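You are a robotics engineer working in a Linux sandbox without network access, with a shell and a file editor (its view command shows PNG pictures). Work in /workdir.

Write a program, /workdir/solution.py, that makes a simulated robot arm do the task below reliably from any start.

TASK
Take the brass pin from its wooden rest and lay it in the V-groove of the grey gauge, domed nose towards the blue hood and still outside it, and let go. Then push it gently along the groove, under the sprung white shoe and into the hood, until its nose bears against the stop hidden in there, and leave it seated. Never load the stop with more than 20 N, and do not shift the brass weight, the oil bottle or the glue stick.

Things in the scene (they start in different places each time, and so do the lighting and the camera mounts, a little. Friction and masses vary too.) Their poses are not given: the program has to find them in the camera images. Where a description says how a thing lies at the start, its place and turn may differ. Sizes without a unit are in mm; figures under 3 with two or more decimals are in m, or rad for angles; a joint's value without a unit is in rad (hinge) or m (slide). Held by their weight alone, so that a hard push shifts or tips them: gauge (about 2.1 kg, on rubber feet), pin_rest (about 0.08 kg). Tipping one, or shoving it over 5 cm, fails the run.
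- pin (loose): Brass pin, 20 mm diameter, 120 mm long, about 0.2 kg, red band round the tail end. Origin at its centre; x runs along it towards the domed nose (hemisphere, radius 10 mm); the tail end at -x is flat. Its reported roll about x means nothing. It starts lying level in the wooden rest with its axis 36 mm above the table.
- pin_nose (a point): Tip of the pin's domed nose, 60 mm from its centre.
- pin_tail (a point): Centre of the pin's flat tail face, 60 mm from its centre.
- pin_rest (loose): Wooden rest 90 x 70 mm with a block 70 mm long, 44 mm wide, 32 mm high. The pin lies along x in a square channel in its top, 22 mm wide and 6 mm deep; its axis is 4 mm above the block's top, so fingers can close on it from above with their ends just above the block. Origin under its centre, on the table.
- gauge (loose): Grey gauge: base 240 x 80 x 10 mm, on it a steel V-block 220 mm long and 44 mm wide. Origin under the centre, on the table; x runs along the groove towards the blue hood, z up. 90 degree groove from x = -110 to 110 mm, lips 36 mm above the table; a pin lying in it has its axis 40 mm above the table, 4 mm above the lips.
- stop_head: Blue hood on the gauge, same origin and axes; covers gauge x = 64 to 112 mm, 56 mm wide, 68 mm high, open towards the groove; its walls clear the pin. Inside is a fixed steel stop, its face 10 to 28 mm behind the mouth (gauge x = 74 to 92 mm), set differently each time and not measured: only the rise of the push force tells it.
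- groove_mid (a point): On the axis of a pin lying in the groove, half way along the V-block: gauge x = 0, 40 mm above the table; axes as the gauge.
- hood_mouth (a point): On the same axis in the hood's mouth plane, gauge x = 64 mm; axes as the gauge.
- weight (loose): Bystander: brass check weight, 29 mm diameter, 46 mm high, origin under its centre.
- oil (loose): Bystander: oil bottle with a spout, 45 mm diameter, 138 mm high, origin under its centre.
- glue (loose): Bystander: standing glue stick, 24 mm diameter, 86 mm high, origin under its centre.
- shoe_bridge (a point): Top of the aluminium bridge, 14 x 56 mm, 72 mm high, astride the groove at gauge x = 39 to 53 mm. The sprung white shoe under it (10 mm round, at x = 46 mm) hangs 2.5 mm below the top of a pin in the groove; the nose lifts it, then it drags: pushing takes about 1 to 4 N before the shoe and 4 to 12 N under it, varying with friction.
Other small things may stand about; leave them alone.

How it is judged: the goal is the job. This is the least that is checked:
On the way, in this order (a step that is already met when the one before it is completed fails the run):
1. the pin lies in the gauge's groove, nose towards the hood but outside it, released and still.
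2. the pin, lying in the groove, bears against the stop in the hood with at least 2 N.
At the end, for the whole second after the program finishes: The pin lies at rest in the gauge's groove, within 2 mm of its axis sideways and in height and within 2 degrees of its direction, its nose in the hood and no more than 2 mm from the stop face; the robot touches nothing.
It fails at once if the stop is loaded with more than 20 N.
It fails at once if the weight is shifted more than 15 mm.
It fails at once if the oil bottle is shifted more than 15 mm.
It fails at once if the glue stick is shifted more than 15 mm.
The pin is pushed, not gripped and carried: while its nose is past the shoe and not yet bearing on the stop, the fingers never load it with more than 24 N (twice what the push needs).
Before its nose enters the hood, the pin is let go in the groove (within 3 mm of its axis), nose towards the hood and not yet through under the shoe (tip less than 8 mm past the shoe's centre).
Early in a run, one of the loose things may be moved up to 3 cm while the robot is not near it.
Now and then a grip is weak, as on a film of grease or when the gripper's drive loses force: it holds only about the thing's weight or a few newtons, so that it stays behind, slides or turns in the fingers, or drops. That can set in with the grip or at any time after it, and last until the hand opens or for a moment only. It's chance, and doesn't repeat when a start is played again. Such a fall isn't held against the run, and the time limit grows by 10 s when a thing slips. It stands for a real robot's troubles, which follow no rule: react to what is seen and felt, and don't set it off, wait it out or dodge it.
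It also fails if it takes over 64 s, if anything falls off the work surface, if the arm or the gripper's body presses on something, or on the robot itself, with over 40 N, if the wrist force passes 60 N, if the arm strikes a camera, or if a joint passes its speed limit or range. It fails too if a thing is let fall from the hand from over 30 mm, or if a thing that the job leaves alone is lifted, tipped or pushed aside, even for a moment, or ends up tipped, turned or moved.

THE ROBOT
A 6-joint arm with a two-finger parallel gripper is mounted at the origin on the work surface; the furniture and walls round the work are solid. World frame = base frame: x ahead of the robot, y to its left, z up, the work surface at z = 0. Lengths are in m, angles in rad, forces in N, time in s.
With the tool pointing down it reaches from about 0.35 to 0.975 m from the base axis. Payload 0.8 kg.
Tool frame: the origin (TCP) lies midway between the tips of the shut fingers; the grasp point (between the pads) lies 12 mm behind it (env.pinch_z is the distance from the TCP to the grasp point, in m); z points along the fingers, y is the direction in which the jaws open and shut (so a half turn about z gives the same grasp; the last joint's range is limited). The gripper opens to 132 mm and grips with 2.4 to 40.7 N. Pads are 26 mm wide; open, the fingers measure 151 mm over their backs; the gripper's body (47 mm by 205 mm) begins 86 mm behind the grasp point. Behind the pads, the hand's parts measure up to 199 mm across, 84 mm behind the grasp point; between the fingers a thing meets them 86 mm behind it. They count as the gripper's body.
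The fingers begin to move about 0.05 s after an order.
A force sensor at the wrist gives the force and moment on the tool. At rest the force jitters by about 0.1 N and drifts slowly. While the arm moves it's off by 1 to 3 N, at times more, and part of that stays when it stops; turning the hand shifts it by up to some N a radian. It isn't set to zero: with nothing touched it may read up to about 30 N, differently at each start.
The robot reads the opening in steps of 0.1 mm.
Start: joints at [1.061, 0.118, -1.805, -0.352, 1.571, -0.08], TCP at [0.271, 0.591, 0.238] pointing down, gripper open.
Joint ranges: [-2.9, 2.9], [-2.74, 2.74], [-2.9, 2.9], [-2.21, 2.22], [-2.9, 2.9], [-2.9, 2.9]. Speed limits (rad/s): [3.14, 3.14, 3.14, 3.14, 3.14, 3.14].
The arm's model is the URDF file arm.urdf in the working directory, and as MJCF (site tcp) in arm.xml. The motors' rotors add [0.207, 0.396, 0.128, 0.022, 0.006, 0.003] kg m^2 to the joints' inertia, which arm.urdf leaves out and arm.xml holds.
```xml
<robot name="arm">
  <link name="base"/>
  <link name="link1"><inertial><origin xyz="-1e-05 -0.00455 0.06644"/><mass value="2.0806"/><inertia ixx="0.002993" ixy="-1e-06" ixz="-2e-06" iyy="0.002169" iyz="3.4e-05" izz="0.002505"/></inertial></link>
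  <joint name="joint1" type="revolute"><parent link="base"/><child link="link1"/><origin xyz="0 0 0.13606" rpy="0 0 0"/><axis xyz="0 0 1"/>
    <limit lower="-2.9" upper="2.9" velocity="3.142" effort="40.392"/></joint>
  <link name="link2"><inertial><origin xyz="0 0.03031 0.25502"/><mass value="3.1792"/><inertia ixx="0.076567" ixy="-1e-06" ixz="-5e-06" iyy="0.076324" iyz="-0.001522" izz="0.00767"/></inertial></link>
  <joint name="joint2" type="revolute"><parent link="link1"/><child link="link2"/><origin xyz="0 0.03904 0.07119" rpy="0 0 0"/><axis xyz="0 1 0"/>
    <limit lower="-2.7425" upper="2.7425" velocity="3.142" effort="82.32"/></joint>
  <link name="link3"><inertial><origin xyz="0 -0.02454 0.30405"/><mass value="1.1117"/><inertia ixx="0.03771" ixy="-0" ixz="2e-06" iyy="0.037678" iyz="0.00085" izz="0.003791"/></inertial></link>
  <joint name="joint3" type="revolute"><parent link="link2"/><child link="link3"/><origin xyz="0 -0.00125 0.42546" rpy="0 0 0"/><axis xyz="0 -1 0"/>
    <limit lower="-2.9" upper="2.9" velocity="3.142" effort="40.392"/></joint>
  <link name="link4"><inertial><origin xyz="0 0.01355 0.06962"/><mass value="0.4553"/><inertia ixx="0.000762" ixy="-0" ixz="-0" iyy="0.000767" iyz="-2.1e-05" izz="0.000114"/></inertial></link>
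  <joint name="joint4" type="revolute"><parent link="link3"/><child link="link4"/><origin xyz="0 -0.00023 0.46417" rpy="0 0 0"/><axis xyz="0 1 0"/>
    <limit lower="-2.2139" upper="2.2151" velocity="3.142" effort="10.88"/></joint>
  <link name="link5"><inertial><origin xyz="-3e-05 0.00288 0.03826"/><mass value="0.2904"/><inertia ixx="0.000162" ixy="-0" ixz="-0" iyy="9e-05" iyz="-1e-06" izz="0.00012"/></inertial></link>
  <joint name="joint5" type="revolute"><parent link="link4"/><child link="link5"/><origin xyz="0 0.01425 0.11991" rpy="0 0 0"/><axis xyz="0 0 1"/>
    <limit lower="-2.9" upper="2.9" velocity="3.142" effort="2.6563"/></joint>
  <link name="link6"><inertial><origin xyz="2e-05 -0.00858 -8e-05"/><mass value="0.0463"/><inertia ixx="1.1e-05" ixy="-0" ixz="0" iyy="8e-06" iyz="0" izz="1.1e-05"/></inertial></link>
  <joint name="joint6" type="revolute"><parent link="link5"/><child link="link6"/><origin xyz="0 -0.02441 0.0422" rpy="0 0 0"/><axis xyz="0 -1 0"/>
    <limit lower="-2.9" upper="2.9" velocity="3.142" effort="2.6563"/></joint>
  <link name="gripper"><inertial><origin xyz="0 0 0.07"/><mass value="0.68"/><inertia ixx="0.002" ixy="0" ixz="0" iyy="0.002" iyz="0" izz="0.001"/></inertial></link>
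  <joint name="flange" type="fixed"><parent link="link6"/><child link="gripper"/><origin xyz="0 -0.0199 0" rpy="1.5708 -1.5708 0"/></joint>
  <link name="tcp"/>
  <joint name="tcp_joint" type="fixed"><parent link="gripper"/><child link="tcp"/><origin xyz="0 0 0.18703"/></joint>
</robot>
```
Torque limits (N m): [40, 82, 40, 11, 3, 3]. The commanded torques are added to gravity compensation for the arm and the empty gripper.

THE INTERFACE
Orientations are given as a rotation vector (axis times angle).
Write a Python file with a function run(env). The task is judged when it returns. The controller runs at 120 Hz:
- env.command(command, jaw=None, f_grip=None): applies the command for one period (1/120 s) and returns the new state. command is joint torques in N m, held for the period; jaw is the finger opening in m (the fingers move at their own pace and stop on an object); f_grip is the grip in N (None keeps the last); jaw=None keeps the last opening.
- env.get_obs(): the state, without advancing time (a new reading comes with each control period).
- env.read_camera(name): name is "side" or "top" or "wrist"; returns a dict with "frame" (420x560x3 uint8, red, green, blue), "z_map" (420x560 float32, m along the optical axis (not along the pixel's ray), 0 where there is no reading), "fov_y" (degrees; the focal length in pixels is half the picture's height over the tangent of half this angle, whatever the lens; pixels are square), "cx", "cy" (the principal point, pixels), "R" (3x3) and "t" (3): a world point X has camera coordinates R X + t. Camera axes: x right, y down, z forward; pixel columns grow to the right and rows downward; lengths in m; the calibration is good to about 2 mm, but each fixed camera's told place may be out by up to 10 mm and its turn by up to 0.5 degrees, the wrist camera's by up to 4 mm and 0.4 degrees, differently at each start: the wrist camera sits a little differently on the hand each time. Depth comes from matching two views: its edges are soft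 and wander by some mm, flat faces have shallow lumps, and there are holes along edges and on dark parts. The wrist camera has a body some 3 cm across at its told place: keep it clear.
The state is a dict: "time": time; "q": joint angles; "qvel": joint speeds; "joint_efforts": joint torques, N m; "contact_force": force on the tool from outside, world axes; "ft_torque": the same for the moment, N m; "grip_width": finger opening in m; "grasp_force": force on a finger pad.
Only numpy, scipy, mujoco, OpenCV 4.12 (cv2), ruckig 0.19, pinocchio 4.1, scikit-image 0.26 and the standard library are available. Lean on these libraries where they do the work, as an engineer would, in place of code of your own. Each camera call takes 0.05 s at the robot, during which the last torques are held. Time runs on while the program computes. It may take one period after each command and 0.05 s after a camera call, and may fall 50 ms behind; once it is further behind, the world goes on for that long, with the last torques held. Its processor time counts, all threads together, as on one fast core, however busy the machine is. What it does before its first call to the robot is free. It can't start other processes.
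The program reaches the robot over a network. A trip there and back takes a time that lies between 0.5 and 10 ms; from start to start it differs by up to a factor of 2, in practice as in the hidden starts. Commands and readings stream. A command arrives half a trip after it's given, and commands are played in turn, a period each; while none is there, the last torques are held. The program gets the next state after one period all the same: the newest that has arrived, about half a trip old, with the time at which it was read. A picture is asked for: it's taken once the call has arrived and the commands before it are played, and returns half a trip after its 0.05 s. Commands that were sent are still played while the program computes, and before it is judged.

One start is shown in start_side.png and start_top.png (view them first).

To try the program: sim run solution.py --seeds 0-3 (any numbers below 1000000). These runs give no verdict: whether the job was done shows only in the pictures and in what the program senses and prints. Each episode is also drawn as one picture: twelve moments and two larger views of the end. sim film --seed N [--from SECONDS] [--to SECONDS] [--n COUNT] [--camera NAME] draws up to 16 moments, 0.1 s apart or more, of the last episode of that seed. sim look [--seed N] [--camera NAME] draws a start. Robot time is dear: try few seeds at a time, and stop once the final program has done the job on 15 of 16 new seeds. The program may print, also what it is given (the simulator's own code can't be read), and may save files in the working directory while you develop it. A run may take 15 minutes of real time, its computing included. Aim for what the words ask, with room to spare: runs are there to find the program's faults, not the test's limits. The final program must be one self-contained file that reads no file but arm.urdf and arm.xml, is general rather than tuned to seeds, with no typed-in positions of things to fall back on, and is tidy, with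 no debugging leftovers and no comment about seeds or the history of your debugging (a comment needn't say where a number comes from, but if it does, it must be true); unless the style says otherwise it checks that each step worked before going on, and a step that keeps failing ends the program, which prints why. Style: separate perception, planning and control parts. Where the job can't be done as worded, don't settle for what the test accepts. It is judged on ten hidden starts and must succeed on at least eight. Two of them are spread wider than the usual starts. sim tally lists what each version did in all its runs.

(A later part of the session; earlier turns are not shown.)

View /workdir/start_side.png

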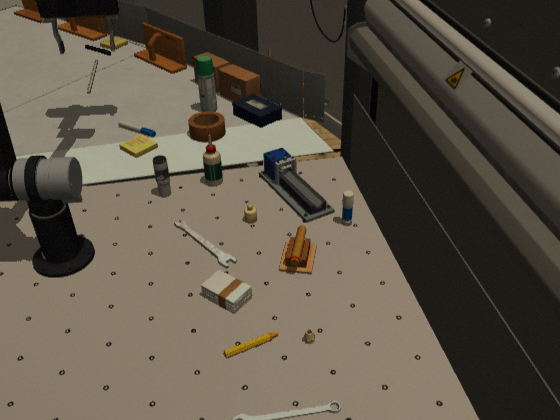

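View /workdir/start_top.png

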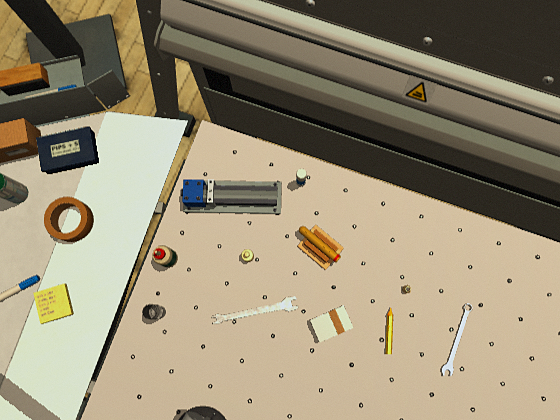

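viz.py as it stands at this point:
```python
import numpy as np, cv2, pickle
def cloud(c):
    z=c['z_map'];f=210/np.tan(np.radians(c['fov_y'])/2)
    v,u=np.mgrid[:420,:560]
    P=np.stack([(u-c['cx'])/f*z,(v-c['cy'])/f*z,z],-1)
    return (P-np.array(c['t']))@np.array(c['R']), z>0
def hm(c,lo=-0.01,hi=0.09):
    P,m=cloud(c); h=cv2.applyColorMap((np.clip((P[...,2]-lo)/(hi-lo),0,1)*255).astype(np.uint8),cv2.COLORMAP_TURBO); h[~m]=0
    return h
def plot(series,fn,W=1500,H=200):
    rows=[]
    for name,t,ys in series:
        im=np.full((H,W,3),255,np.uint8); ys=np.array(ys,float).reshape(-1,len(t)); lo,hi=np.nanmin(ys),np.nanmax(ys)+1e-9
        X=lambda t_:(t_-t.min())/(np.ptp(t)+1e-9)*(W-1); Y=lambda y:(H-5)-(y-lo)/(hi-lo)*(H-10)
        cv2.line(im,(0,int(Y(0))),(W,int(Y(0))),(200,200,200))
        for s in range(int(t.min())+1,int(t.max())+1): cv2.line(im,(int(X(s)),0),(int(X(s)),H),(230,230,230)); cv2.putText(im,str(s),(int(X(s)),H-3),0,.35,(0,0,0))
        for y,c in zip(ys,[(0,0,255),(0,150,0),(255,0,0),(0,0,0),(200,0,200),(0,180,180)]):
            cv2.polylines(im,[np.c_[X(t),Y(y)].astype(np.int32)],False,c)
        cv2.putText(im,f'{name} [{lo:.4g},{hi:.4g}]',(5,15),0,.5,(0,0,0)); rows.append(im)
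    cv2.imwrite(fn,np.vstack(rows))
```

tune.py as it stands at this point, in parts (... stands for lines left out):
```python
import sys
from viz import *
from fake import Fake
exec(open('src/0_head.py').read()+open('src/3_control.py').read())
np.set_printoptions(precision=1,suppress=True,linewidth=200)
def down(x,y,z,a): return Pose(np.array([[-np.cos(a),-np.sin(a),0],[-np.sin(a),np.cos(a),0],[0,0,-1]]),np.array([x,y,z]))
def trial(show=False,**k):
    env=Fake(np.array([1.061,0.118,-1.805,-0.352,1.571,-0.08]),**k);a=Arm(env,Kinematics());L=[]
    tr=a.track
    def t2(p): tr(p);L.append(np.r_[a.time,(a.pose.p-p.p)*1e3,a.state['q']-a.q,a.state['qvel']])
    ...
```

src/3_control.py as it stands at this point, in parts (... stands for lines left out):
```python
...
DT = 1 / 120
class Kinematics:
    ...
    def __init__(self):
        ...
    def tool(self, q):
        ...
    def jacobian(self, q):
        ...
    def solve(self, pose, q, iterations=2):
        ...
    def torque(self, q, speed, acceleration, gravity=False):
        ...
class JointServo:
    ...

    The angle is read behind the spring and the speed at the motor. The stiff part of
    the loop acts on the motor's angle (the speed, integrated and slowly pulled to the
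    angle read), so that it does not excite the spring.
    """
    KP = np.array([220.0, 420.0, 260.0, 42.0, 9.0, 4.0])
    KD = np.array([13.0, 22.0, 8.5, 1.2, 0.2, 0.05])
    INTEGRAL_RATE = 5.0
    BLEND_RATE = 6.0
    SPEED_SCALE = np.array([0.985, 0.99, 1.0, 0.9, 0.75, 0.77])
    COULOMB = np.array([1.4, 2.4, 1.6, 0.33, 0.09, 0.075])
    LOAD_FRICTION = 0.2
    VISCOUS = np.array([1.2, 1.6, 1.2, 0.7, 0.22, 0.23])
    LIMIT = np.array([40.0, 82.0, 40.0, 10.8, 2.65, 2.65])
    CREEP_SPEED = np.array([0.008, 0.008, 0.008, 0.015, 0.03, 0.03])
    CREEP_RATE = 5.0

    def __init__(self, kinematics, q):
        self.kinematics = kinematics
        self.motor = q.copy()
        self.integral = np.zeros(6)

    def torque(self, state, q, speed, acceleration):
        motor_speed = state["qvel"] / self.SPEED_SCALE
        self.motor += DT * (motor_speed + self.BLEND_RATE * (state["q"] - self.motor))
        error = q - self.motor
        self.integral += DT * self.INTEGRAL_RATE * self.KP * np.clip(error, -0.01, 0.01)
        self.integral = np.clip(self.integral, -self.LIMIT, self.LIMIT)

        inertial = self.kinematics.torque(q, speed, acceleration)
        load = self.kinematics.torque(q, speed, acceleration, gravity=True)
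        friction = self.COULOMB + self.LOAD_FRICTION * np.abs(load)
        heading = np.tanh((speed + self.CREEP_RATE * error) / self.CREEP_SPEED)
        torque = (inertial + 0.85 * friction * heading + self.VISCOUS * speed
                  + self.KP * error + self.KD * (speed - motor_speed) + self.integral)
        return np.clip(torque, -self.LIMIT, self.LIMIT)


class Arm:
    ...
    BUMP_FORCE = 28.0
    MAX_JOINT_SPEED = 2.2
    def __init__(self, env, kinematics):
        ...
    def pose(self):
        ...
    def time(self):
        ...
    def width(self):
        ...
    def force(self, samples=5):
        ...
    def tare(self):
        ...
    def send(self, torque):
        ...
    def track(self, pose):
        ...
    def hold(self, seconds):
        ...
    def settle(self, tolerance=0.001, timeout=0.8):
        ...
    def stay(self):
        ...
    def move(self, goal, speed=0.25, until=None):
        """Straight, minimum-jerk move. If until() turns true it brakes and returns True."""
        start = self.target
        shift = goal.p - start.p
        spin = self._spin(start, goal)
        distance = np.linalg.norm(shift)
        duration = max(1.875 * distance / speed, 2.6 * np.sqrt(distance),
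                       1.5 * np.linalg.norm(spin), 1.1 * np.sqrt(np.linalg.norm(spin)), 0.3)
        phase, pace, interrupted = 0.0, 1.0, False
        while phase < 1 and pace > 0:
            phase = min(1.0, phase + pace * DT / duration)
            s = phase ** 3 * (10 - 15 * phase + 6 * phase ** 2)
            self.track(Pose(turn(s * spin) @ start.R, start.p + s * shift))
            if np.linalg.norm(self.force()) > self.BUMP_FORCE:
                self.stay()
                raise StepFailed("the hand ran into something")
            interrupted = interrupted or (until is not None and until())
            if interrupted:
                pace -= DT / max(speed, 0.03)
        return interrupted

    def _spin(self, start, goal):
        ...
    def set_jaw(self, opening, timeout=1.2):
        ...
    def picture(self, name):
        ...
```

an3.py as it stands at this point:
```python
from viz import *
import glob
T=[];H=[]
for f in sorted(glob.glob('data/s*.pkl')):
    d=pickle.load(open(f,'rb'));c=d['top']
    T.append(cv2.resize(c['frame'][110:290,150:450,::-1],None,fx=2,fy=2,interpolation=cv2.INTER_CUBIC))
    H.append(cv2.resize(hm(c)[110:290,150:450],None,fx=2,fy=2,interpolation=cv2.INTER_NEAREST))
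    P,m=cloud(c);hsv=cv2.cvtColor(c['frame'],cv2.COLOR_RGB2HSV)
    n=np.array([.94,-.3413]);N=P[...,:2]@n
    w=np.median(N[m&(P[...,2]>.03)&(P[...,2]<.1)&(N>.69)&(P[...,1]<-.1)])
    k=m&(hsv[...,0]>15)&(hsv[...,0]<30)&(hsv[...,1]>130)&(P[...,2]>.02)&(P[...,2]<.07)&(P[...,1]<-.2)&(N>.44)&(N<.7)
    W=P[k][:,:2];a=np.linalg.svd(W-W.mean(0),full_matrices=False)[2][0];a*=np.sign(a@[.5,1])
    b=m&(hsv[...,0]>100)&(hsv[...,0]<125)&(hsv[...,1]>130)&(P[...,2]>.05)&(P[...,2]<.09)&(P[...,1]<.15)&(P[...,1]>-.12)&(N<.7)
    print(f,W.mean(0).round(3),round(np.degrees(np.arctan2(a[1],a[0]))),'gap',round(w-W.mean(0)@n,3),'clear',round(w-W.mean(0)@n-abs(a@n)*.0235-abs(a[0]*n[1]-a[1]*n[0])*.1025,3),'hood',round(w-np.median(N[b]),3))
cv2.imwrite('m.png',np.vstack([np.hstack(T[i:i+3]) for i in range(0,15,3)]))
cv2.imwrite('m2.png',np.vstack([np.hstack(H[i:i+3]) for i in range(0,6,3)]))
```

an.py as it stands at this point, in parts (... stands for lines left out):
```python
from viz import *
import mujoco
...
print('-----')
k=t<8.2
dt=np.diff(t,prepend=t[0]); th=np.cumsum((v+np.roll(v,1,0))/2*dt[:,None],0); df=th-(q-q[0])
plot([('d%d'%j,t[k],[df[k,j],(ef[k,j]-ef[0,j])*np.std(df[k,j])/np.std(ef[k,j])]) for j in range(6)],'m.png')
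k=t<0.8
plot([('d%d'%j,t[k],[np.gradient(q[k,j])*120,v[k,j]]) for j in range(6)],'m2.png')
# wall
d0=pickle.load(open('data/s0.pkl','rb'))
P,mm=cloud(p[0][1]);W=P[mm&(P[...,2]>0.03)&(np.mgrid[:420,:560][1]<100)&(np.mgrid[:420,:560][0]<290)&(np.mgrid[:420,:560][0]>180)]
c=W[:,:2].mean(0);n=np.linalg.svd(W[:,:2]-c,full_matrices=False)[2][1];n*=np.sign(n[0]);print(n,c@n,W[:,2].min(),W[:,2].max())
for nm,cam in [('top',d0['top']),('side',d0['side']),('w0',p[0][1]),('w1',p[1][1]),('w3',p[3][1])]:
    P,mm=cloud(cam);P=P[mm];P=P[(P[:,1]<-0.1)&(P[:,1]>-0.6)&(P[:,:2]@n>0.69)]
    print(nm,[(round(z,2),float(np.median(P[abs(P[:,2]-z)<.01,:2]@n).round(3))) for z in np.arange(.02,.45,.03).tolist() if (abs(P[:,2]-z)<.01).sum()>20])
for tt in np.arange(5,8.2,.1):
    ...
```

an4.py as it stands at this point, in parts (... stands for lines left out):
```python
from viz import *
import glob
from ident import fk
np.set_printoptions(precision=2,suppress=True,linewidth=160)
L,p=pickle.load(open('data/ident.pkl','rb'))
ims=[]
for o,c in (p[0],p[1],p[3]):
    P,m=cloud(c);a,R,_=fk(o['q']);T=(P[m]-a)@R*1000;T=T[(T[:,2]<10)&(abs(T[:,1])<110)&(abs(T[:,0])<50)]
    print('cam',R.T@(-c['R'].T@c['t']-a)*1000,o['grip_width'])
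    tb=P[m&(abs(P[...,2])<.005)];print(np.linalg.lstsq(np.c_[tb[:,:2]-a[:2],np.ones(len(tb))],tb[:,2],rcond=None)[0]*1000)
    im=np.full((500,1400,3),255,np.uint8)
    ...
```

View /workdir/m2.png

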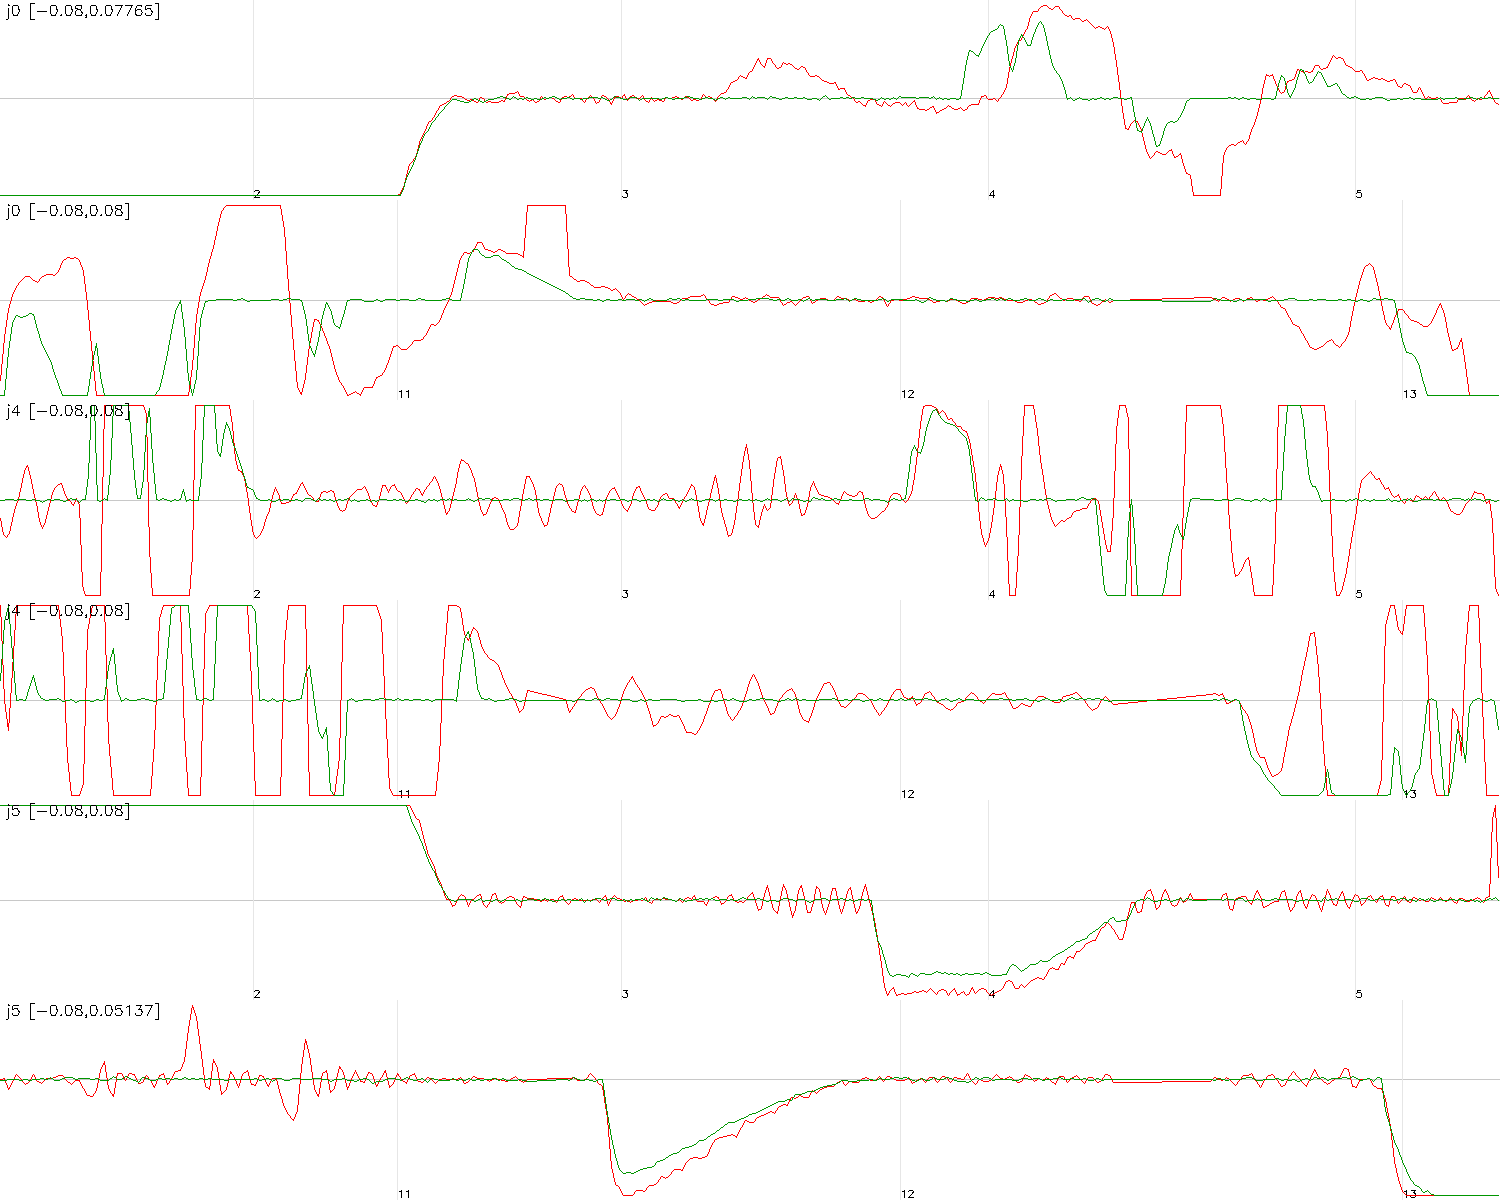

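```bash
cd /workdir; python - <<'E'
s=open('src/3_control.py').read()
s=s.replace('''    INTEGRAL_RATE = 5.0
    BLEND_RATE = 6.0
''','''    INTEGRAL_RATE = 5.0
    PLAY = np.array([0.0055, 0.0, 0.0, 0.0, 0.004, 0.0])
    BLEND_RATE = np.array([1.2, 6.0, 6.0, 6.0, 2.0, 8.0])
    CATCH_UP_RATE = 5.0
    FRICTION_SHARE = 0.85
''').replace('''        self.motor += DT * (motor_speed + self.BLEND_RATE * (state["q"] - self.motor))
''','''        lag = state["q"] - self.motor
        beyond_play = (lag - np.clip(lag, -self.PLAY, self.PLAY)) * (self.PLAY > 0)
        self.motor += DT * (motor_speed + self.BLEND_RATE * lag + self.CATCH_UP_RATE * beyond_play)
''').replace('0.85 * friction','self.FRICTION_SHARE * friction').replace('2.6 * np.sqrt(distance)','3.3 * np.sqrt(distance)').replace('1.1 * np.sqrt(np.linalg.norm(spin)), 0.3)','1.3 * np.sqrt(np.linalg.norm(spin)), 0.6)')
open('src/3_control.py','w').write(s)
E
cat > opt.py <<'E'
import os; os.environ['OMP_NUM_THREADS']='1';os.environ['OPENBLAS_NUM_THREADS']='1'
from tune import *
from multiprocessing import Pool
J=JointServo;names=['KP','KD','BLEND_RATE','INTEGRAL_RATE','CATCH_UP_RATE','FRICTION_SHARE','CREEP_SPEED','CREEP_RATE']
B={k:np.array(getattr(J,k),float) for k in names};sz=[6,6,6,1,1,1,1,1]
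def setp(x):
    i=0
    for k,n in zip(names,sz): setattr(J,k,B[k]*np.exp((x[i:i+n] if n>1 else x[i])*(.4 if k=='FRICTION_SHARE' else 1)));i+=n
def cost(arg):
    x,seed=arg;setp(x);c=0;r=np.random.default_rng(seed)
    for k in (dict(delay=.012,fs=r.uniform(.75,1.25)),dict(delay=.004,fs=.7),dict(delay=.008,fs=1.3)):
        env=Fake(np.array([-.6,0.118,-1.805,-0.352,1.571,1.4]),K=r.uniform(.8,1.2),**k);a=Arm(env,Kinematics());L=[];tr=a.track
        def t2(p): tr(p);L.append(np.r_[(a.pose.p-p.p)*1e3,(a.state['q']-a.q)*100,a.state['qvel']])
        a.track=t2
        for P,sp in [(down(.47,-.42,.13,.8),.25),(down(.49,-.44,.065,.8),.25),(down(.49,-.44,.033,.8),.04),(down(.49,-.44,.1,.8),.15),(down(.55,-.15,.1,1.3),.25),(down(.56,-.14,.07,1.3),.25),(down(.56,-.14,.037,1.3),.04),(down(.575,-.1,.037,1.3),.04)]:
            a.move(P.moved(r.normal(0,.005,3)),sp);a.hold(.4);e=np.array(L[-20:]);c+=.25*np.mean(e[:,0]**2+.5*e[:,1]**2+2*e[:,2]**2);a.picture('w')
        L=np.array(L);c+=(L[:,:3]**2).sum(1).mean()+3*(L[:,6:9]**2).sum(1).mean()+(np.diff(L[:,9:],2,axis=0).std()*1e3/5)**2
    return c/3
x=np.zeros(sum(sz));sg=np.full(len(x),.3);r=np.random.default_rng(0)
with Pool(4) as p:
  for g in range(22):
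    X=x+sg*r.normal(size=(32,len(x)));X[0]=x;C=np.array(p.map(cost,[(a,g) for a in X]));o=np.argsort(C)[:9]
    sg=.8*sg+.2*np.sqrt(((X[o]-x)**2).mean(0));x=X[o].mean(0);print(g,C[0].round(2),C.min().round(2),flush=True)
setp(x);np.set_printoptions(precision=3)
for k in names: print(k,getattr(J,k))
np.set_printoptions(precision=1);trial(True);trial(delay=.014);trial(delay=.003,fs=.7);trial(delay=.01,fs=1.3)
E
python tune.py; time python opt.py
```

View /workdir/m.png

```text

{} max [5.8 3.9 5.6 1.8 4.6 9.4 8.3 1.7 4.2] end [1.7 1.3 0.4 0.9 1.6 0.9 1.3 0.8 0.6] T 23.8 hf 2.6
{'delay': 0.012} max [6.  4.1 5.  2.6 4.9 9.4 8.1 2.7 2.2] end [1.3 0.9 0.5 1.  1.8 0.5 2.4 0.9 0.6] T 23.4 hf 39.1
{'delay': 0.003, 'fs': 0.7} max [5.9 2.1 1.8 1.2 3.  9.5 8.2 1.6 1.9] end [0.9 1.2 0.4 0.9 1.2 0.8 1.4 1.3 0.6] T 24.8 hf 2.6
{'delay': 0.01, 'fs': 1.3} max [11.3  7.1  9.9  4.4  7.   9.6  8.4  3.5  3.2] end [1.5 1.3 1.9 0.9 1.9 0.3 2.3 0.9 0.5] T 24.9 hf 19.1
0 25.98 23.2
1 19.66 19.06
2 20.37 18.38
3 25.27 22.18
4 26.09 19.59
5 17.75 15.72
6 16.84 15.52
7 14.62 13.92
8 12.24 12.24
9 19.13 15.77
10 18.21 17.35
11 16.85 13.26
12 15.12 15.12
13 16.88 15.66
14 14.04 13.83
15 14.46 13.08
16 11.67 11.59
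17 14.17 13.0
18 12.92 12.73
19 15.41 14.1
20 15.52 14.2
21 16.4 14.48
KP [238.055 740.233 277.302  38.333  12.244   4.104]
KD [12.046 12.348  4.433  0.852  0.253  0.045]
BLEND_RATE [1.602 2.66  6.312 4.294 4.359 3.771]
INTEGRAL_RATE 1.966583334206645
CATCH_UP_RATE 3.7072536842370813
FRICTION_SHARE 0.9817411679165763
CREEP_SPEED [0.003 0.003 0.003 0.006 0.013 0.013]
CREEP_RATE 11.935558714734729
{} max [5.9 1.9 2.9 0.7 2.8 8.3 9.  1.3 2.3] end [0.8 0.9 0.5 0.5 0.6 0.9 0.8 1.  0.4] T 22.4 hf 2.4
{'delay': 0.014} max [5.5 3.3 3.6 1.1 3.3 7.6 7.4 4.2 0.8] end [0.9 1.  0.2 0.3 0.8 0.6 0.7 0.7 0.3] T 21.6 hf 27.2
{'delay': 0.003, 'fs': 0.7} max [7.4 3.3 3.4 1.2 3.3 8.2 7.8 1.6 0.8] end [0.7 0.3 0.7 0.4 0.3 0.9 2.  0.3 0.3] T 22.1 hf 6.1
{'delay': 0.01, 'fs': 1.3} max [11.7  5.9  9.2  3.6  4.   8.6  9.8  2.5  2.4] end [0.2 1.  0.7 0.9 0.8 1.8 0.9 0.8 0.4] T 22.4 hf 4.2

real	8m43.950s
user	34m15.564s
sys	0m1.742s
```

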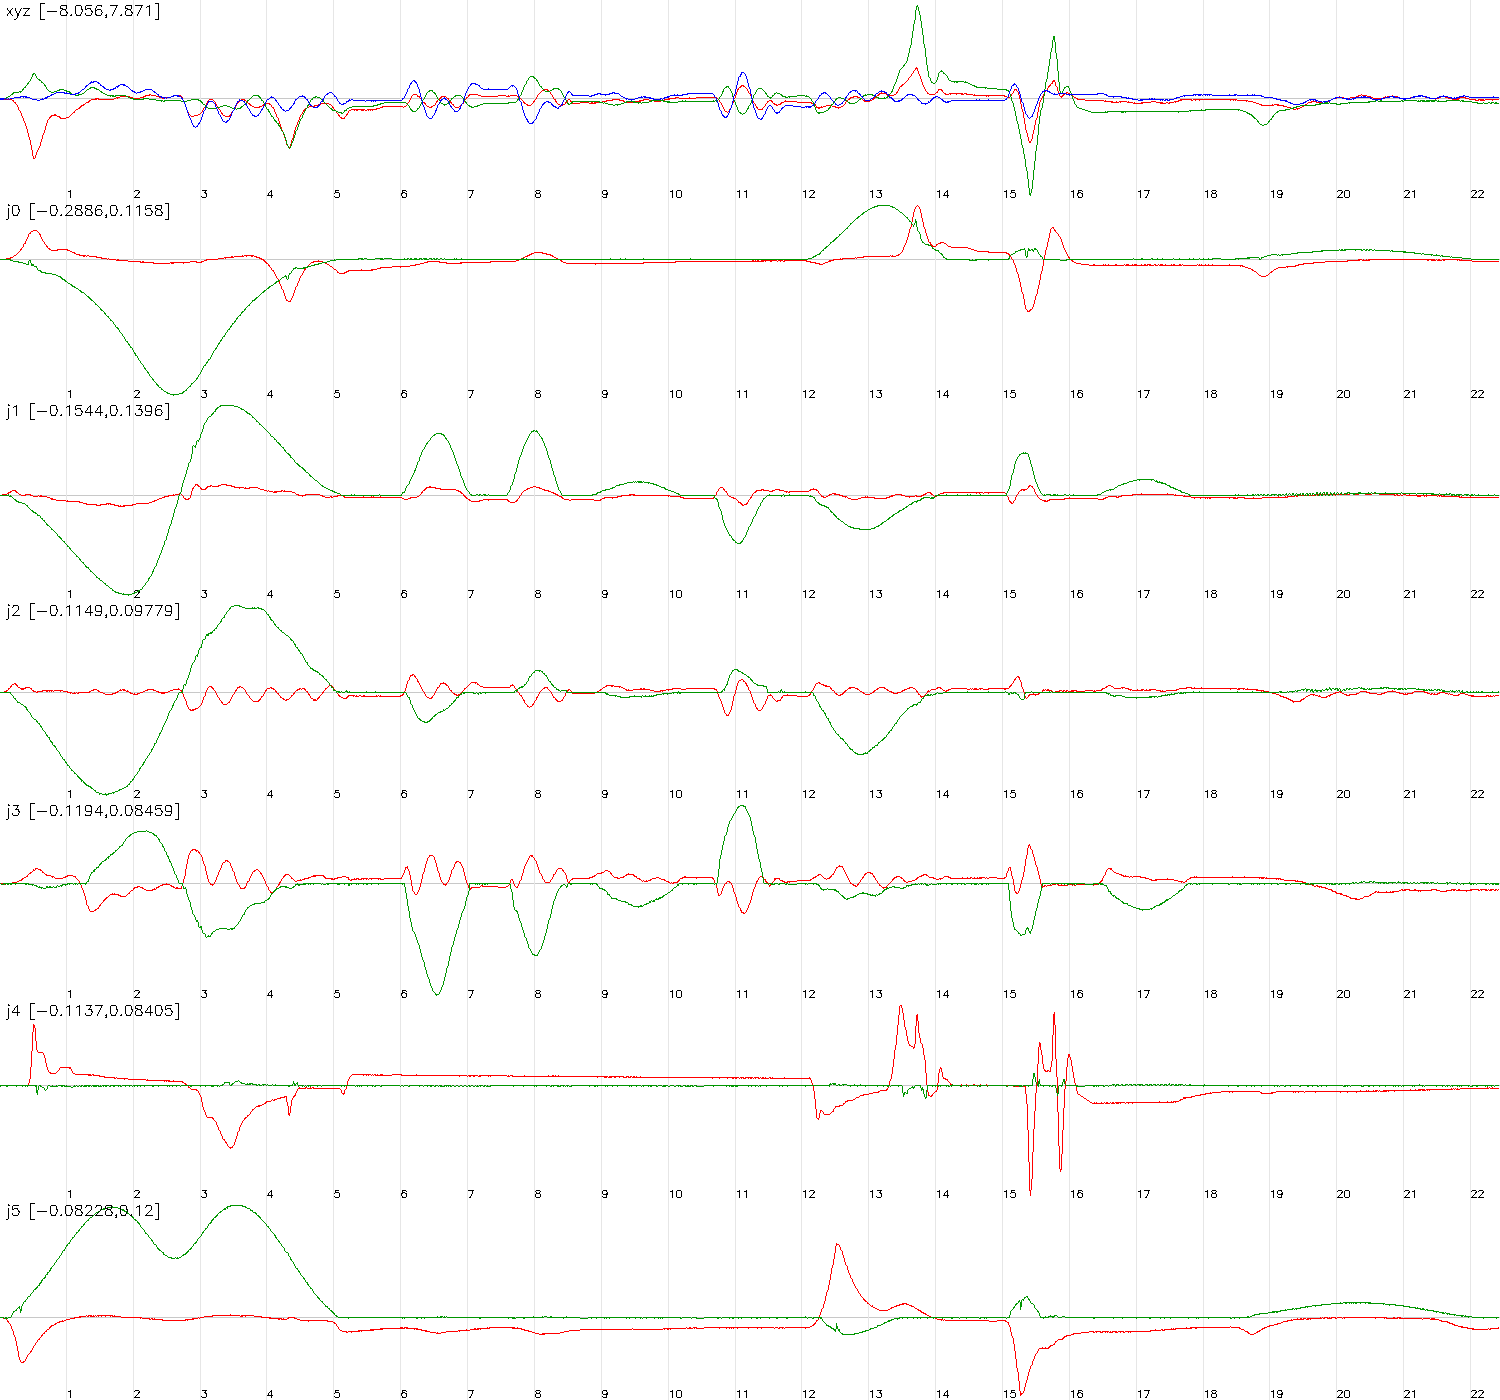

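```bash
cd /workdir; python - <<'E'
import re
s=open('src/3_control.py').read()
for k,v in dict(KP='np.array([230.0, 650.0, 260.0, 38.0, 11.0, 4.0])',KD='np.array([12.0, 15.0, 5.2, 0.9, 0.24, 0.045])',INTEGRAL_RATE='2.0',BLEND_RATE='np.array([1.6, 3.0, 6.0, 4.5, 4.0, 4.0])',CATCH_UP_RATE='3.7',FRICTION_SHARE='0.95',CREEP_SPEED='np.array([0.003, 0.003, 0.003, 0.006, 0.013, 0.013])',CREEP_RATE='11.0').items():
    s=re.sub(r'(?m)^    %s = .*$'%k,'    %s = %s'%(k,v),s)
s=s.replace('1.5 * np.linalg.norm(spin)','1.1 * np.linalg.norm(spin)').replace('1.3 * np.sqrt(np.linalg.norm(spin)), 0.6','1.6 * np.sqrt(np.linalg.norm(spin)), 0.6')
open('src/3_control.py','w').write(s)
E
cat > src/1_perception.py <<'E'
# ---------------------------------------------------------------------- perception

def camera_pose(shot):
    R = np.asarray(shot["R"], float)
    return Pose(R.T, -R.T @ np.asarray(shot["t"], float))


class View:
    """A picture as coloured points in the world."""

    def __init__(self, shot, camera, stride=1):
        depth = shot["z_map"]
        window = np.ones((5, 5), np.uint8)
        relief = cv2.dilate(depth, window) - cv2.erode(np.where(depth > 0, depth, 9), window)
        focal = depth.shape[0] / 2 / np.tan(np.radians(shot["fov_y"]) / 2)
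        self.valid = depth[::stride, ::stride] > 0
        rows, cols = np.nonzero(self.valid)
        rows, cols = rows * stride, cols * stride
        z = depth[rows, cols]
        local = np.column_stack([(cols - shot["cx"]) / focal * z, (rows - shot["cy"]) / focal * z, z])
        self.camera = camera
        self.points = camera.to_parent(local)
        # Depth is smeared across steps, which leaves points hanging in the air.
        self.solid = relief[rows, cols] < 0.06 * z
        r, g, b = shot["frame"][rows, cols].astype(np.float32).T
        self.red = (r > 35) & (g < 0.42 * r) & (b < 0.45 * r)
        self.warm = (r > 25) & (b < 0.55 * r) & (g < 1.15 * r)
        self.blue = (b > 35) & (r < 0.55 * b) & (g < 0.85 * b)

    def blobs(self, mask):
        """Points of each connected patch of the masked pixels, largest first."""
        image = np.zeros(self.valid.shape, np.uint8)
        image[self.valid] = mask
        count, labels = cv2.connectedComponents(cv2.dilate(image, np.ones((3, 3), np.uint8)))
        labels, points = labels[self.valid][mask], self.points[mask]
        return sorted((points[labels == i] for i in range(1, count)), key=len, reverse=True)

    def level(self):
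        """Correct the camera's tilt and height so that the table is the plane z = 0."""
        points = self.points[::11]
        points = points[np.abs(points[:, 2]) < 0.03]
        if len(points) < 300:
            raise StepFailed("the table is not in view")
        design = np.column_stack([points[:, :2] - self.camera.p[:2], np.ones(len(points))])
        plane = np.array([0, 0, np.median(points[:, 2])])
        for _ in range(5):
            miss = np.abs(points[:, 2] - design @ plane)
            keep = miss < 2.5 * np.median(miss)
            plane = np.linalg.lstsq(design[keep], points[keep, 2], rcond=None)[0]
        R = turn([-plane[1], plane[0], 0])
        foot = np.r_[self.camera.p[:2], plane[2]]
        fix = Pose(R, self.camera.p - plane[2] * UP - R @ self.camera.p)
        fix.p[2] -= fix.to_parent(foot)[2]
        self.points, self.camera = fix.to_parent(self.points), fix @ self.camera
        return self


def fixed_view(shot):
    return View(shot, camera_pose(shot)).level()


class WristCamera:
    """The wrist camera, its mount corrected from the table and the open fingers."""

    def __init__(self, shot, tool, width):
        told = camera_pose(shot)
        view = View(shot, told, stride=2).level()
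        x, y, z = tool.to_local(view.points[view.solid]).T
        finger = (np.abs(np.abs(y) - width / 2) < 0.015) & (np.abs(x) < 0.02)
        pads = [y[finger & (side * y > 0) & (np.abs(x) < 0.007) & (z > -0.026) & (z < -0.008)]
                for side in (-1, 1)]
        shanks = x[finger & (z > -0.080) & (z < -0.040)]
        if min(len(pads[0]), len(pads[1]), len(shanks)) < 10:
            raise StepFailed("the wrist camera does not see the fingers")
        error = np.array([np.percentile(shanks, 85) - FINGER_HALF_WIDTH,
                          (np.median(pads[0]) + np.median(pads[1])) / 2, 0])
        self.correction = told.inverse() @ view.camera.moved(-tool.R @ error)
        self.tool_from_told = told.inverse() @ tool

    def view(self, shot, width):
        """The view, with the tool's pose at that moment and the hand's own points marked."""
        told = camera_pose(shot)
        view = View(shot, told @ self.correction, stride=2)
        view.tool = told @ self.tool_from_told
        x, y, z = view.tool.to_local(view.points).T
        fingers = (z < 0.018) & (np.abs(x + 0.004) < 0.026) & (np.abs(np.abs(y) - width / 2) < 0.022)
        view.solid &= ~(fingers | ((z < -0.07) & (np.abs(y) < width / 2 + 0.04)))
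        return view


def _pin_heading(band, points):
    """Direction in which a raised, brass-coloured ridge leaves the red band."""
    offsets = points[:, :2] - band[:2]
    distance = np.linalg.norm(offsets, axis=1)
    ring = (distance > 0.015) & (distance < 0.100)
    offsets, heights = offsets[ring], points[ring, 2]
    angles = np.radians(np.arange(0, 360, 4))
    directions = np.column_stack([np.cos(angles), np.sin(angles)])
    along = offsets @ directions.T
    across = offsets @ (directions[:, ::-1] * [-1, 1]).T
    index, heading = np.nonzero((along > 0) & (np.abs(across) < 0.006))
    cell = heading * 6 + np.clip((along[index, heading] - 0.015) / 0.085 * 6, 0, 5).astype(int)
    counts = np.bincount(cell, minlength=6 * len(angles))
    ridge = np.bincount(cell, heights[index], minlength=len(counts)) / np.maximum(counts, 1)
    return np.r_[directions[np.argmax(ridge.reshape(-1, 6).mean(axis=1))], 0]


def _fit_pin(band, points):
    """Pin pose, visible length and width from the points of its upper side."""
    frame = frame_along(_pin_heading(band, points), band)
    edges = np.linspace(0.008, 0.098, 10)
    for reach in (0.016, 0.014, 0.013):
        local = frame.to_local(points)
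        x, y, z = local.T
        strip = (np.abs(y) < reach) & (x > -0.006) & (x < 0.125)
        slices = [strip & (x >= a) & (x < b) for a, b in zip(edges, edges[1:])]
        crest = np.array([(np.mean(x[s]), np.percentile(z[s], 90)) for s in slices if s.sum() >= 3])
        if len(crest) < 4:
            return None
        i, j = np.triu_indices(len(crest), 1)
        slope = np.median((crest[j, 1] - crest[i, 1]) / (crest[j, 0] - crest[i, 0]))
        top = np.median(crest[:, 1] - slope * crest[:, 0])
        back = strip & (np.abs(z - top - slope * x) < 0.007)
        sides = np.array([(np.mean(x[s & back]), *np.percentile(y[s & back], [4, 96]))
                          for s in slices if (s & back).sum() >= 3])
        if len(sides) < 4:
            return None
        skew, side = np.polyfit(sides[:, 0], sides[:, 1:].mean(axis=1), 1)
        frame = frame_along(frame.R @ [1, skew, slope], frame.to_parent([0, side, top]))
    centre = frame.to_parent([PIN_HALF - BAND_FROM_TAIL, 0, -PIN_RADIUS])
    return Pose(frame.R, centre), np.ptp(x[back]), np.median(sides[:, 2] - sides[:, 1])


def find_pin(view, ceiling=0.085):
    """Pose of the pin (x towards the nose), or None: a brass ridge with a red band."""
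    height = view.points[:, 2]
    raised = (height > 0.006) & (height < ceiling)
    brass = view.points[view.warm & raised]
    found = []
    for patch in view.blobs(view.red & raised)[:6]:
        band = np.median(patch, axis=0)
        if len(patch) < 4 or np.percentile(np.linalg.norm(patch - band, axis=1), 80) > 0.02:
            continue
        near = brass[np.linalg.norm(brass - band, axis=1) < 0.135]
        fit = _fit_pin(band, near) if len(near) > 50 else None
        if fit is not None:
            pin, length, width = fit
            if length > 0.05 and 0.011 < width < 0.028 and pin.p[2] > 0.001 and abs(pin.R[2, 0]) < 0.6:
                found.append((length, pin))
    return max(found, key=lambda item: item[0])[1] if found else None


def box_distance(points, low, high):
    """Signed distance from points to an axis-aligned box."""
    excess = np.maximum(np.asarray(low) - points, points - np.asarray(high))
    return np.linalg.norm(np.maximum(excess, 0), axis=-1) + np.minimum(excess.max(axis=-1), 0)


def gauge_distance(points):
    """Signed distance from points in the gauge's frame to its surface."""
    apex = GROOVE_AXIS_HEIGHT - PIN_RADIUS * np.sqrt(2)
    groove = (points[:, 2] - apex - np.abs(points[:, 1])) / np.sqrt(2)
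    return np.min([
        np.maximum(box_distance(points, (-0.110, -0.022, 0), (0.110, 0.022, LIP_HEIGHT)), groove),
        box_distance(points, (-0.120, -0.040, 0), (0.120, 0.040, 0.010)),
        box_distance(points, (BRIDGE_X, -0.028, 0), (0.053, 0.028, 0.072)),
        box_distance(points, (0.064, -0.028, 0), (0.112, 0.028, 0.068))], axis=0)


def fit_gauge(view, guess, tolerance):
    """Gauge pose fitted near a guess, or None if its shape does not match the points."""
    def placed(x, y, yaw):
        return guess @ Pose(turn(yaw * UP), np.array([x, y, 0]))

    points = view.points[view.solid & ~view.warm]
    points = points[(points[:, 2] > 0.02) & (points[:, 2] < 0.08)]
    offset = np.zeros(3)
    for margin, scale in ((0.06, 0.006), (0.012, tolerance / 2)):
        local = placed(*offset).to_local(points)
        near = points[(np.abs(local[:, 0]) < 0.112 + margin) & (np.abs(local[:, 1]) < 0.028 + margin)]
        if len(near) < 300:
            return None
        near = near[::1 + len(near) // 1200]
        fit = least_squares(lambda o: gauge_distance(placed(*o).to_local(near)), offset, loss="cauchy",
                            f_scale=scale, x_scale=[1, 1, 10], ftol=1e-3, max_nfev=12)
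        offset = fit.x
    return placed(*offset) if np.mean(np.abs(fit.fun) < tolerance) > 0.7 else None


def find_gauge(view):
    """Gauge pose from a fixed camera, or None: a blue hood with a V-block leading to it."""
    height = view.points[:, 2]
    block = view.points[(height > 0.02) & (height < 0.05) & ~view.warm]
    for patch in view.blobs(view.blue & (height > 0.055) & (height < 0.08))[:4]:
        hood = np.r_[np.median(patch[:, :2], axis=0), 0]
        near = block[np.linalg.norm(block - hood, axis=1) < 0.21]

        def support(guess):
            x, y, _ = guess.to_local(near).T
            return np.sum((x > -0.11) & (x < 0.03) & (np.abs(y) < 0.022))

        frames = [Pose(turn(yaw * UP), hood) for yaw in np.radians(np.arange(0, 360, 6))]
        guess = max((f.moved(-HOOD_CENTRE_X * f.R[:, 0]) for f in frames), key=support)
        gauge = fit_gauge(view, guess, 0.006) if support(guess) > 300 else None
        if gauge is not None:
            return gauge
    return None


@dataclass
class Wall:
    """Upright plane; the free side is normal . x < offset."""
    normal: np.ndarray
    offset: float

    def gap(self, points):
        return self.offset - np.asarray(points) @ self.normal

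    def refined(self, view):
        """The wall refitted to a view, if the view shows enough of it."""
        points = view.points[view.solid]
        points = points[(points[:, 2] > 0.03) & (points[:, 2] < 0.19)]
        wall = self
        for reach in (0.03, 0.012, 0.006):
            near = points[np.abs(wall.gap(points)) < reach]
            along = np.cross(UP, wall.normal)
            if len(near) < 200 or np.std(near @ along) < 0.025:
                return self
            skew, gap = np.polyfit(near @ along, wall.gap(near), 1)
            wall = Wall(unit(wall.normal + skew * along), (wall.offset - gap) / np.hypot(1, skew))
        return wall


def find_wall(view, place):
    """The largest upright face near a place; a far-off plane if there is none."""
    points = view.points[::3]
    points = points[(points[:, 2] > 0.03) & (points[:, 2] < 0.19)
                    & (np.linalg.norm(points[:, :2] - place[:2], axis=1) < 0.5)]
    best, wall = 250, Wall(unit(place * [1, 1, 0]), 5.0)
    for angle in np.radians(np.arange(0, 360, 2)):
        normal = np.array([np.cos(angle), np.sin(angle), 0])
        counts, edges = np.histogram(points @ normal, 50, (place @ normal + 0.05, place @ normal + 0.55))
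        counts = counts[1:] + counts[:-1]
        if counts.max() > best:
            best, wall = counts.max(), Wall(normal, edges[counts.argmax() + 1])
    return wall.refined(view)


def obstacle_points(view, wall, pin=None):
    """The highest point in each 4 mm cell of whatever stands on the table, but for the pin."""
    points = view.points[view.solid]
    points = points[(points[:, 2] > 0.005) & (points[:, 2] < 0.3) & (wall.gap(points) > 0.015)]
    if pin is not None:
        x, y, _ = pin.to_local(points).T
        points = points[(np.abs(x) > PIN_HALF + 0.006) | (np.abs(y) > PIN_RADIUS + 0.004)]
    points = points[np.argsort(-points[:, 2])]
    cells = np.floor(points[:, :2] / 0.004).astype(int)
    return points[np.unique(cells[:, 0] * 4096 + cells[:, 1], return_index=True)[1]]


E
cat > ptest.py <<'E'
from viz import *
import glob,time
exec(''.join(open(f).read() for f in sorted(glob.glob('src/[013]*'))))
np.set_printoptions(precision=4,suppress=True,linewidth=200)
def desc(P): return None if P is None else (P.p*1e3).round(1).tolist()+[round(float(np.degrees(np.arctan2(P.R[1,0],P.R[0,0]))),1),round(float(np.degrees(np.arcsin(P.R[2,0]))),1)]
def draw(shot,view,pin,g):
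    im=shot['frame'][...,::-1].copy();f=210/np.tan(np.radians(shot['fov_y'])/2)
    def pl(X,c):
        X=view.camera.to_local(X);cv2.polylines(im,[((X[:,:2]/X[:,2:]*f+[shot['cx'],shot['cy']])*16).astype(np.int32)],True,c,1,cv2.LINE_AA,4)
    R=lambda a,b,w,z:[[a,-w,z],[b,-w,z],[b,w,z],[a,w,z]]
    if pin: pl(pin.to_parent(R(-.06,.05,.01,0)+[[-.06,0,0],[.06,0,0],[-.06,0,0]]),(0,255,0))
    if g:
        for a in (R(-.11,.039,.022,.036),R(.039,.053,.028,.072),R(.064,.112,.028,.068),R(-.12,.12,.04,.01)): pl(g.to_parent(a),(255,255,0))
    return im
if __name__=='__main__':
  ims=[]
  for f in sorted(glob.glob('data/s*.pkl')):
    d=pickle.load(open(f,'rb'));t=time.time();v=fixed_view(d['top']);t1=time.time();p=find_pin(v);t2=time.time();g=find_gauge(v);t3=time.time();w=find_wall(v,g.p);o=obstacle_points(v,w,p)
    print(f,desc(p),desc(g),w.normal[:2],round(w.offset,4),np.diff([t,t1,t2,t3,time.time()]).round(2),desc(find_pin(fixed_view(d['side']))));ims.append(draw(d['top'],v,p,g)[110:290,150:450])
  cv2.imwrite('m.png',cv2.resize(np.vstack([np.hstack(ims[i:i+3]) for i in range(0,15,3)]),None,fx=1.6,fy=1.6))
  d=pickle.load(open('data/s0.pkl','rb'));v=fixed_view(d['top']);g0=find_gauge(v);w0=find_wall(v,g0.p)
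  L,P=pickle.load(open('data/ident.pkl','rb'));K=Kinematics();W=WristCamera(P[0][1],K.tool(P[0][0]['q']),.132);print(W.correction);ims=[]
  for o,s in P[:5]+[P[4]]:
    t=time.time();v=W.view(s,o['grip_width']);t1=time.time();p=find_pin(v);t2=time.time();g=fit_gauge(v,g0.moved(np.random.uniform(-.03,.03,3)*[1,1,0]),.003);t3=time.time();w=w0.refined(v);ob=obstacle_points(v,w,p)
    print(desc(p),desc(g),w,np.diff([t,t1,t2,t3,time.time()]).round(3));ims.append(draw(s,v,p,g))
  cv2.imwrite('m2.png',np.vstack([np.hstack(ims[:3]),np.hstack(ims[3:])]))
E
OMP_NUM_THREADS=1 python ptest.py; python tune.py
```

View /workdir/m2.png

```text
data/s0.pkl [498.4, -447.4, 32.2, 41.3, 1.3] [572.7, -158.0, 0.0, 72.4, 0.0] [ 0.9367 -0.3501] 0.7283 [0.04 0.01 0.02 0.03] [499.3, -439.8, 35.1, 46.5, -3.5]
data/s1162.pkl [538.1, -295.4, 34.1, 9.4, -2.9] [453.2, -94.2, 0.0, 101.0, 0.0] [ 0.9381 -0.3464] 0.7267 [0.02 0.01 0.03 0.02] [536.0, -299.2, 31.3, 10.9, -4.2]
data/s14525.pkl [479.8, -449.7, 33.4, 9.5, -0.8] [617.4, -86.7, 0.0, 82.0, 0.0] [ 0.937  -0.3492] 0.724 [0.02 0.01 0.02 0.02] [474.6, -445.9, 34.0, 2.5, -0.6]
data/s15300.pkl [534.5, -300.4, 33.7, 67.1, -2.3] [607.8, -76.3, 0.0, 80.1, 0.0] [ 0.9396 -0.3423] 0.7205 [0.02 0.01 0.02 0.03] [537.0, -297.8, 34.2, 62.8, 2.7]
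data/s17421.pkl [505.3, -402.4, 33.0, 46.3, 5.2] [430.9, -142.3, 0.0, 80.8, 0.0] [ 0.9402 -0.3405] 0.7156 [0.02 0.01 0.02 0.02] [507.3, -394.1, 32.3, 43.6, -1.0]
data/s20755.pkl [416.2, -271.2, 35.3, 46.1, 0.1] [592.7, -154.5, 0.0, 77.7, 0.0] [ 0.9386 -0.3451] 0.7241 [0.02 0.01 0.02 0.03] None
data/s2407.pkl [433.7, -294.0, 31.1, 39.6, -1.9] [626.4, -74.7, 0.0, 75.8, 0.0] [ 0.939  -0.3439] 0.7237 [0.02 0.01 0.03 0.03] [441.0, -286.8, 35.1, 52.0, -2.5]
data/s25050.pkl [402.8, -283.4, 33.3, 64.2, 0.0] [601.3, -134.6, 0.0, 78.6, 0.0] [ 0.9381 -0.3462] 0.7175 [0.02 0.01 0.02 0.02] [404.0, -271.7, 36.2, 61.0, -2.9]
data/s29402.pkl [519.6, -274.4, 30.5, 44.6, 2.7] [517.5, -51.4, 0.0, 93.3, 0.0] [ 0.9409 -0.3388] 0.7225 [0.02 0.01 0.02 0.03] [522.3, -267.7, 31.3, 47.5, -2.9]
data/s32571.pkl [421.6, -373.9, 34.1, 11.7, 2.8] [488.9, -170.6, 0.0, 98.8, 0.0] [ 0.9392 -0.3434] 0.7246 [0.02 0.01 0.02 0.02] [411.3, -378.9, 35.1, 17.1, -4.7]
data/s32855.pkl [446.0, -387.9, 33.6, 60.7, 1.3] [538.7, -91.9, 0.0, 87.6, 0.0] [ 0.9405 -0.3399] 0.7183 [0.02 0.01 0.02 0.02] [456.2, -375.0, 32.4, 62.3, 0.5]
data/s40238.pkl [557.6, -240.9, 34.4, 44.0, 2.0] [487.5, -15.9, 0.0, 101.5, 0.0] [ 0.941  -0.3383] 0.7202 [0.02 0.01 0.03 0.02] [557.0, -242.3, 36.5, 42.5, -1.2]
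data/s48737.pkl [502.6, -448.3, 33.4, 43.0, -0.8] [625.0, -109.6, 0.0, 72.6, 0.0] [ 0.9402 -0.3407] 0.7182 [0.02 0.01 0.02 0.02] [508.3, -447.9, 35.7, 35.5, -1.4]
data/s72963.pkl [408.5, -344.6, 31.8, 59.1, -1.5] [566.1, -161.6, 0.0, 76.2, 0.0] [ 0.9366 -0.3503] 0.7189 [0.02 0.01 0.03 0.03] [418.6, -352.0, 32.8, 56.9, -5.1]
data/s9455.pkl [504.0, -292.3, 32.9, 53.7, 3.0] [534.9, -39.1, 0.0, 104.6, 0.0] [ 0.9391 -0.3437] 0.7166 [0.02 0.02 0.02 0.03] [518.0, -290.9, 37.0, 54.0, 0.5]
Pose(R=array([[ 1.    , -0.0017,  0.0065],
       [ 0.0017,  1.    , -0.0018],
       [-0.0065,  0.0018,  1.    ]]), p=array([-0.0022, -0.0019,  0.0009]))
[495.2, -444.6, 35.8, 45.1, 0.2] None Wall(normal=array([ 0.9403, -0.3403,  0.    ]), offset=np.float64(0.721235741388773)) [0.004 0.007 0.018 0.005]
[495.3, -444.9, 35.9, 45.1, 0.1] None Wall(normal=array([ 0.9407, -0.3393,  0.    ]), offset=np.float64(0.7210001686111415)) [0.005 0.009 0.001 0.004]
None [566.7, -172.3, 0.0, 73.3, 0.0] Wall(normal=array([ 0.9405, -0.3398,  0.    ]), offset=np.float64(0.7219281526260259)) [0.005 0.001 0.028 0.005]
None [563.2, -183.2, 0.0, 73.5, 0.0] Wall(normal=array([ 0.9401, -0.3409,  0.    ]), offset=np.float64(0.7217574745292776)) [0.005 0.    0.021 0.004]
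None [566.5, -172.6, 0.0, 73.4, 0.0] Wall(normal=array([ 0.9403, -0.3403,  0.    ]), offset=np.float64(0.7218413178325879)) [0.005 0.    0.022 0.004]
None [566.5, -172.6, 0.0, 73.4, 0.0] Wall(normal=array([ 0.9403, -0.3403,  0.    ]), offset=np.float64(0.7218413178325879)) [0.004 0.    0.025 0.004]

{} max [6.5 2.5 3.4 1.1 2.6 8.4 9.1 1.1 1.2] end [0.5 0.9 0.8 0.6 0.8 0.9 0.8 1.  0.2] T 21.0 hf 2.8
{'delay': 0.012} max [6.3 2.7 4.1 0.9 3.1 8.1 9.4 2.2 1.1] end [0.3 1.  0.9 0.6 1.  0.8 0.4 0.6 0.3] T 20.5 hf 15.8
{'delay': 0.003, 'fs': 0.7} max [10.7  3.2  3.1  1.3  3.8  8.2  8.   2.9  0.6] end [0.4 0.7 0.7 0.4 0.2 0.9 3.2 0.5 0.3] T 20.8 hf 4.9
{'delay': 0.01, 'fs': 1.3} max [15.4  6.  10.   4.1  4.3  8.7  9.9  2.8  2.2] end [0.5 0.9 0.7 0.8 0.4 1.7 1.1 1.1 0.4] T 21.7 hf 6.3
```

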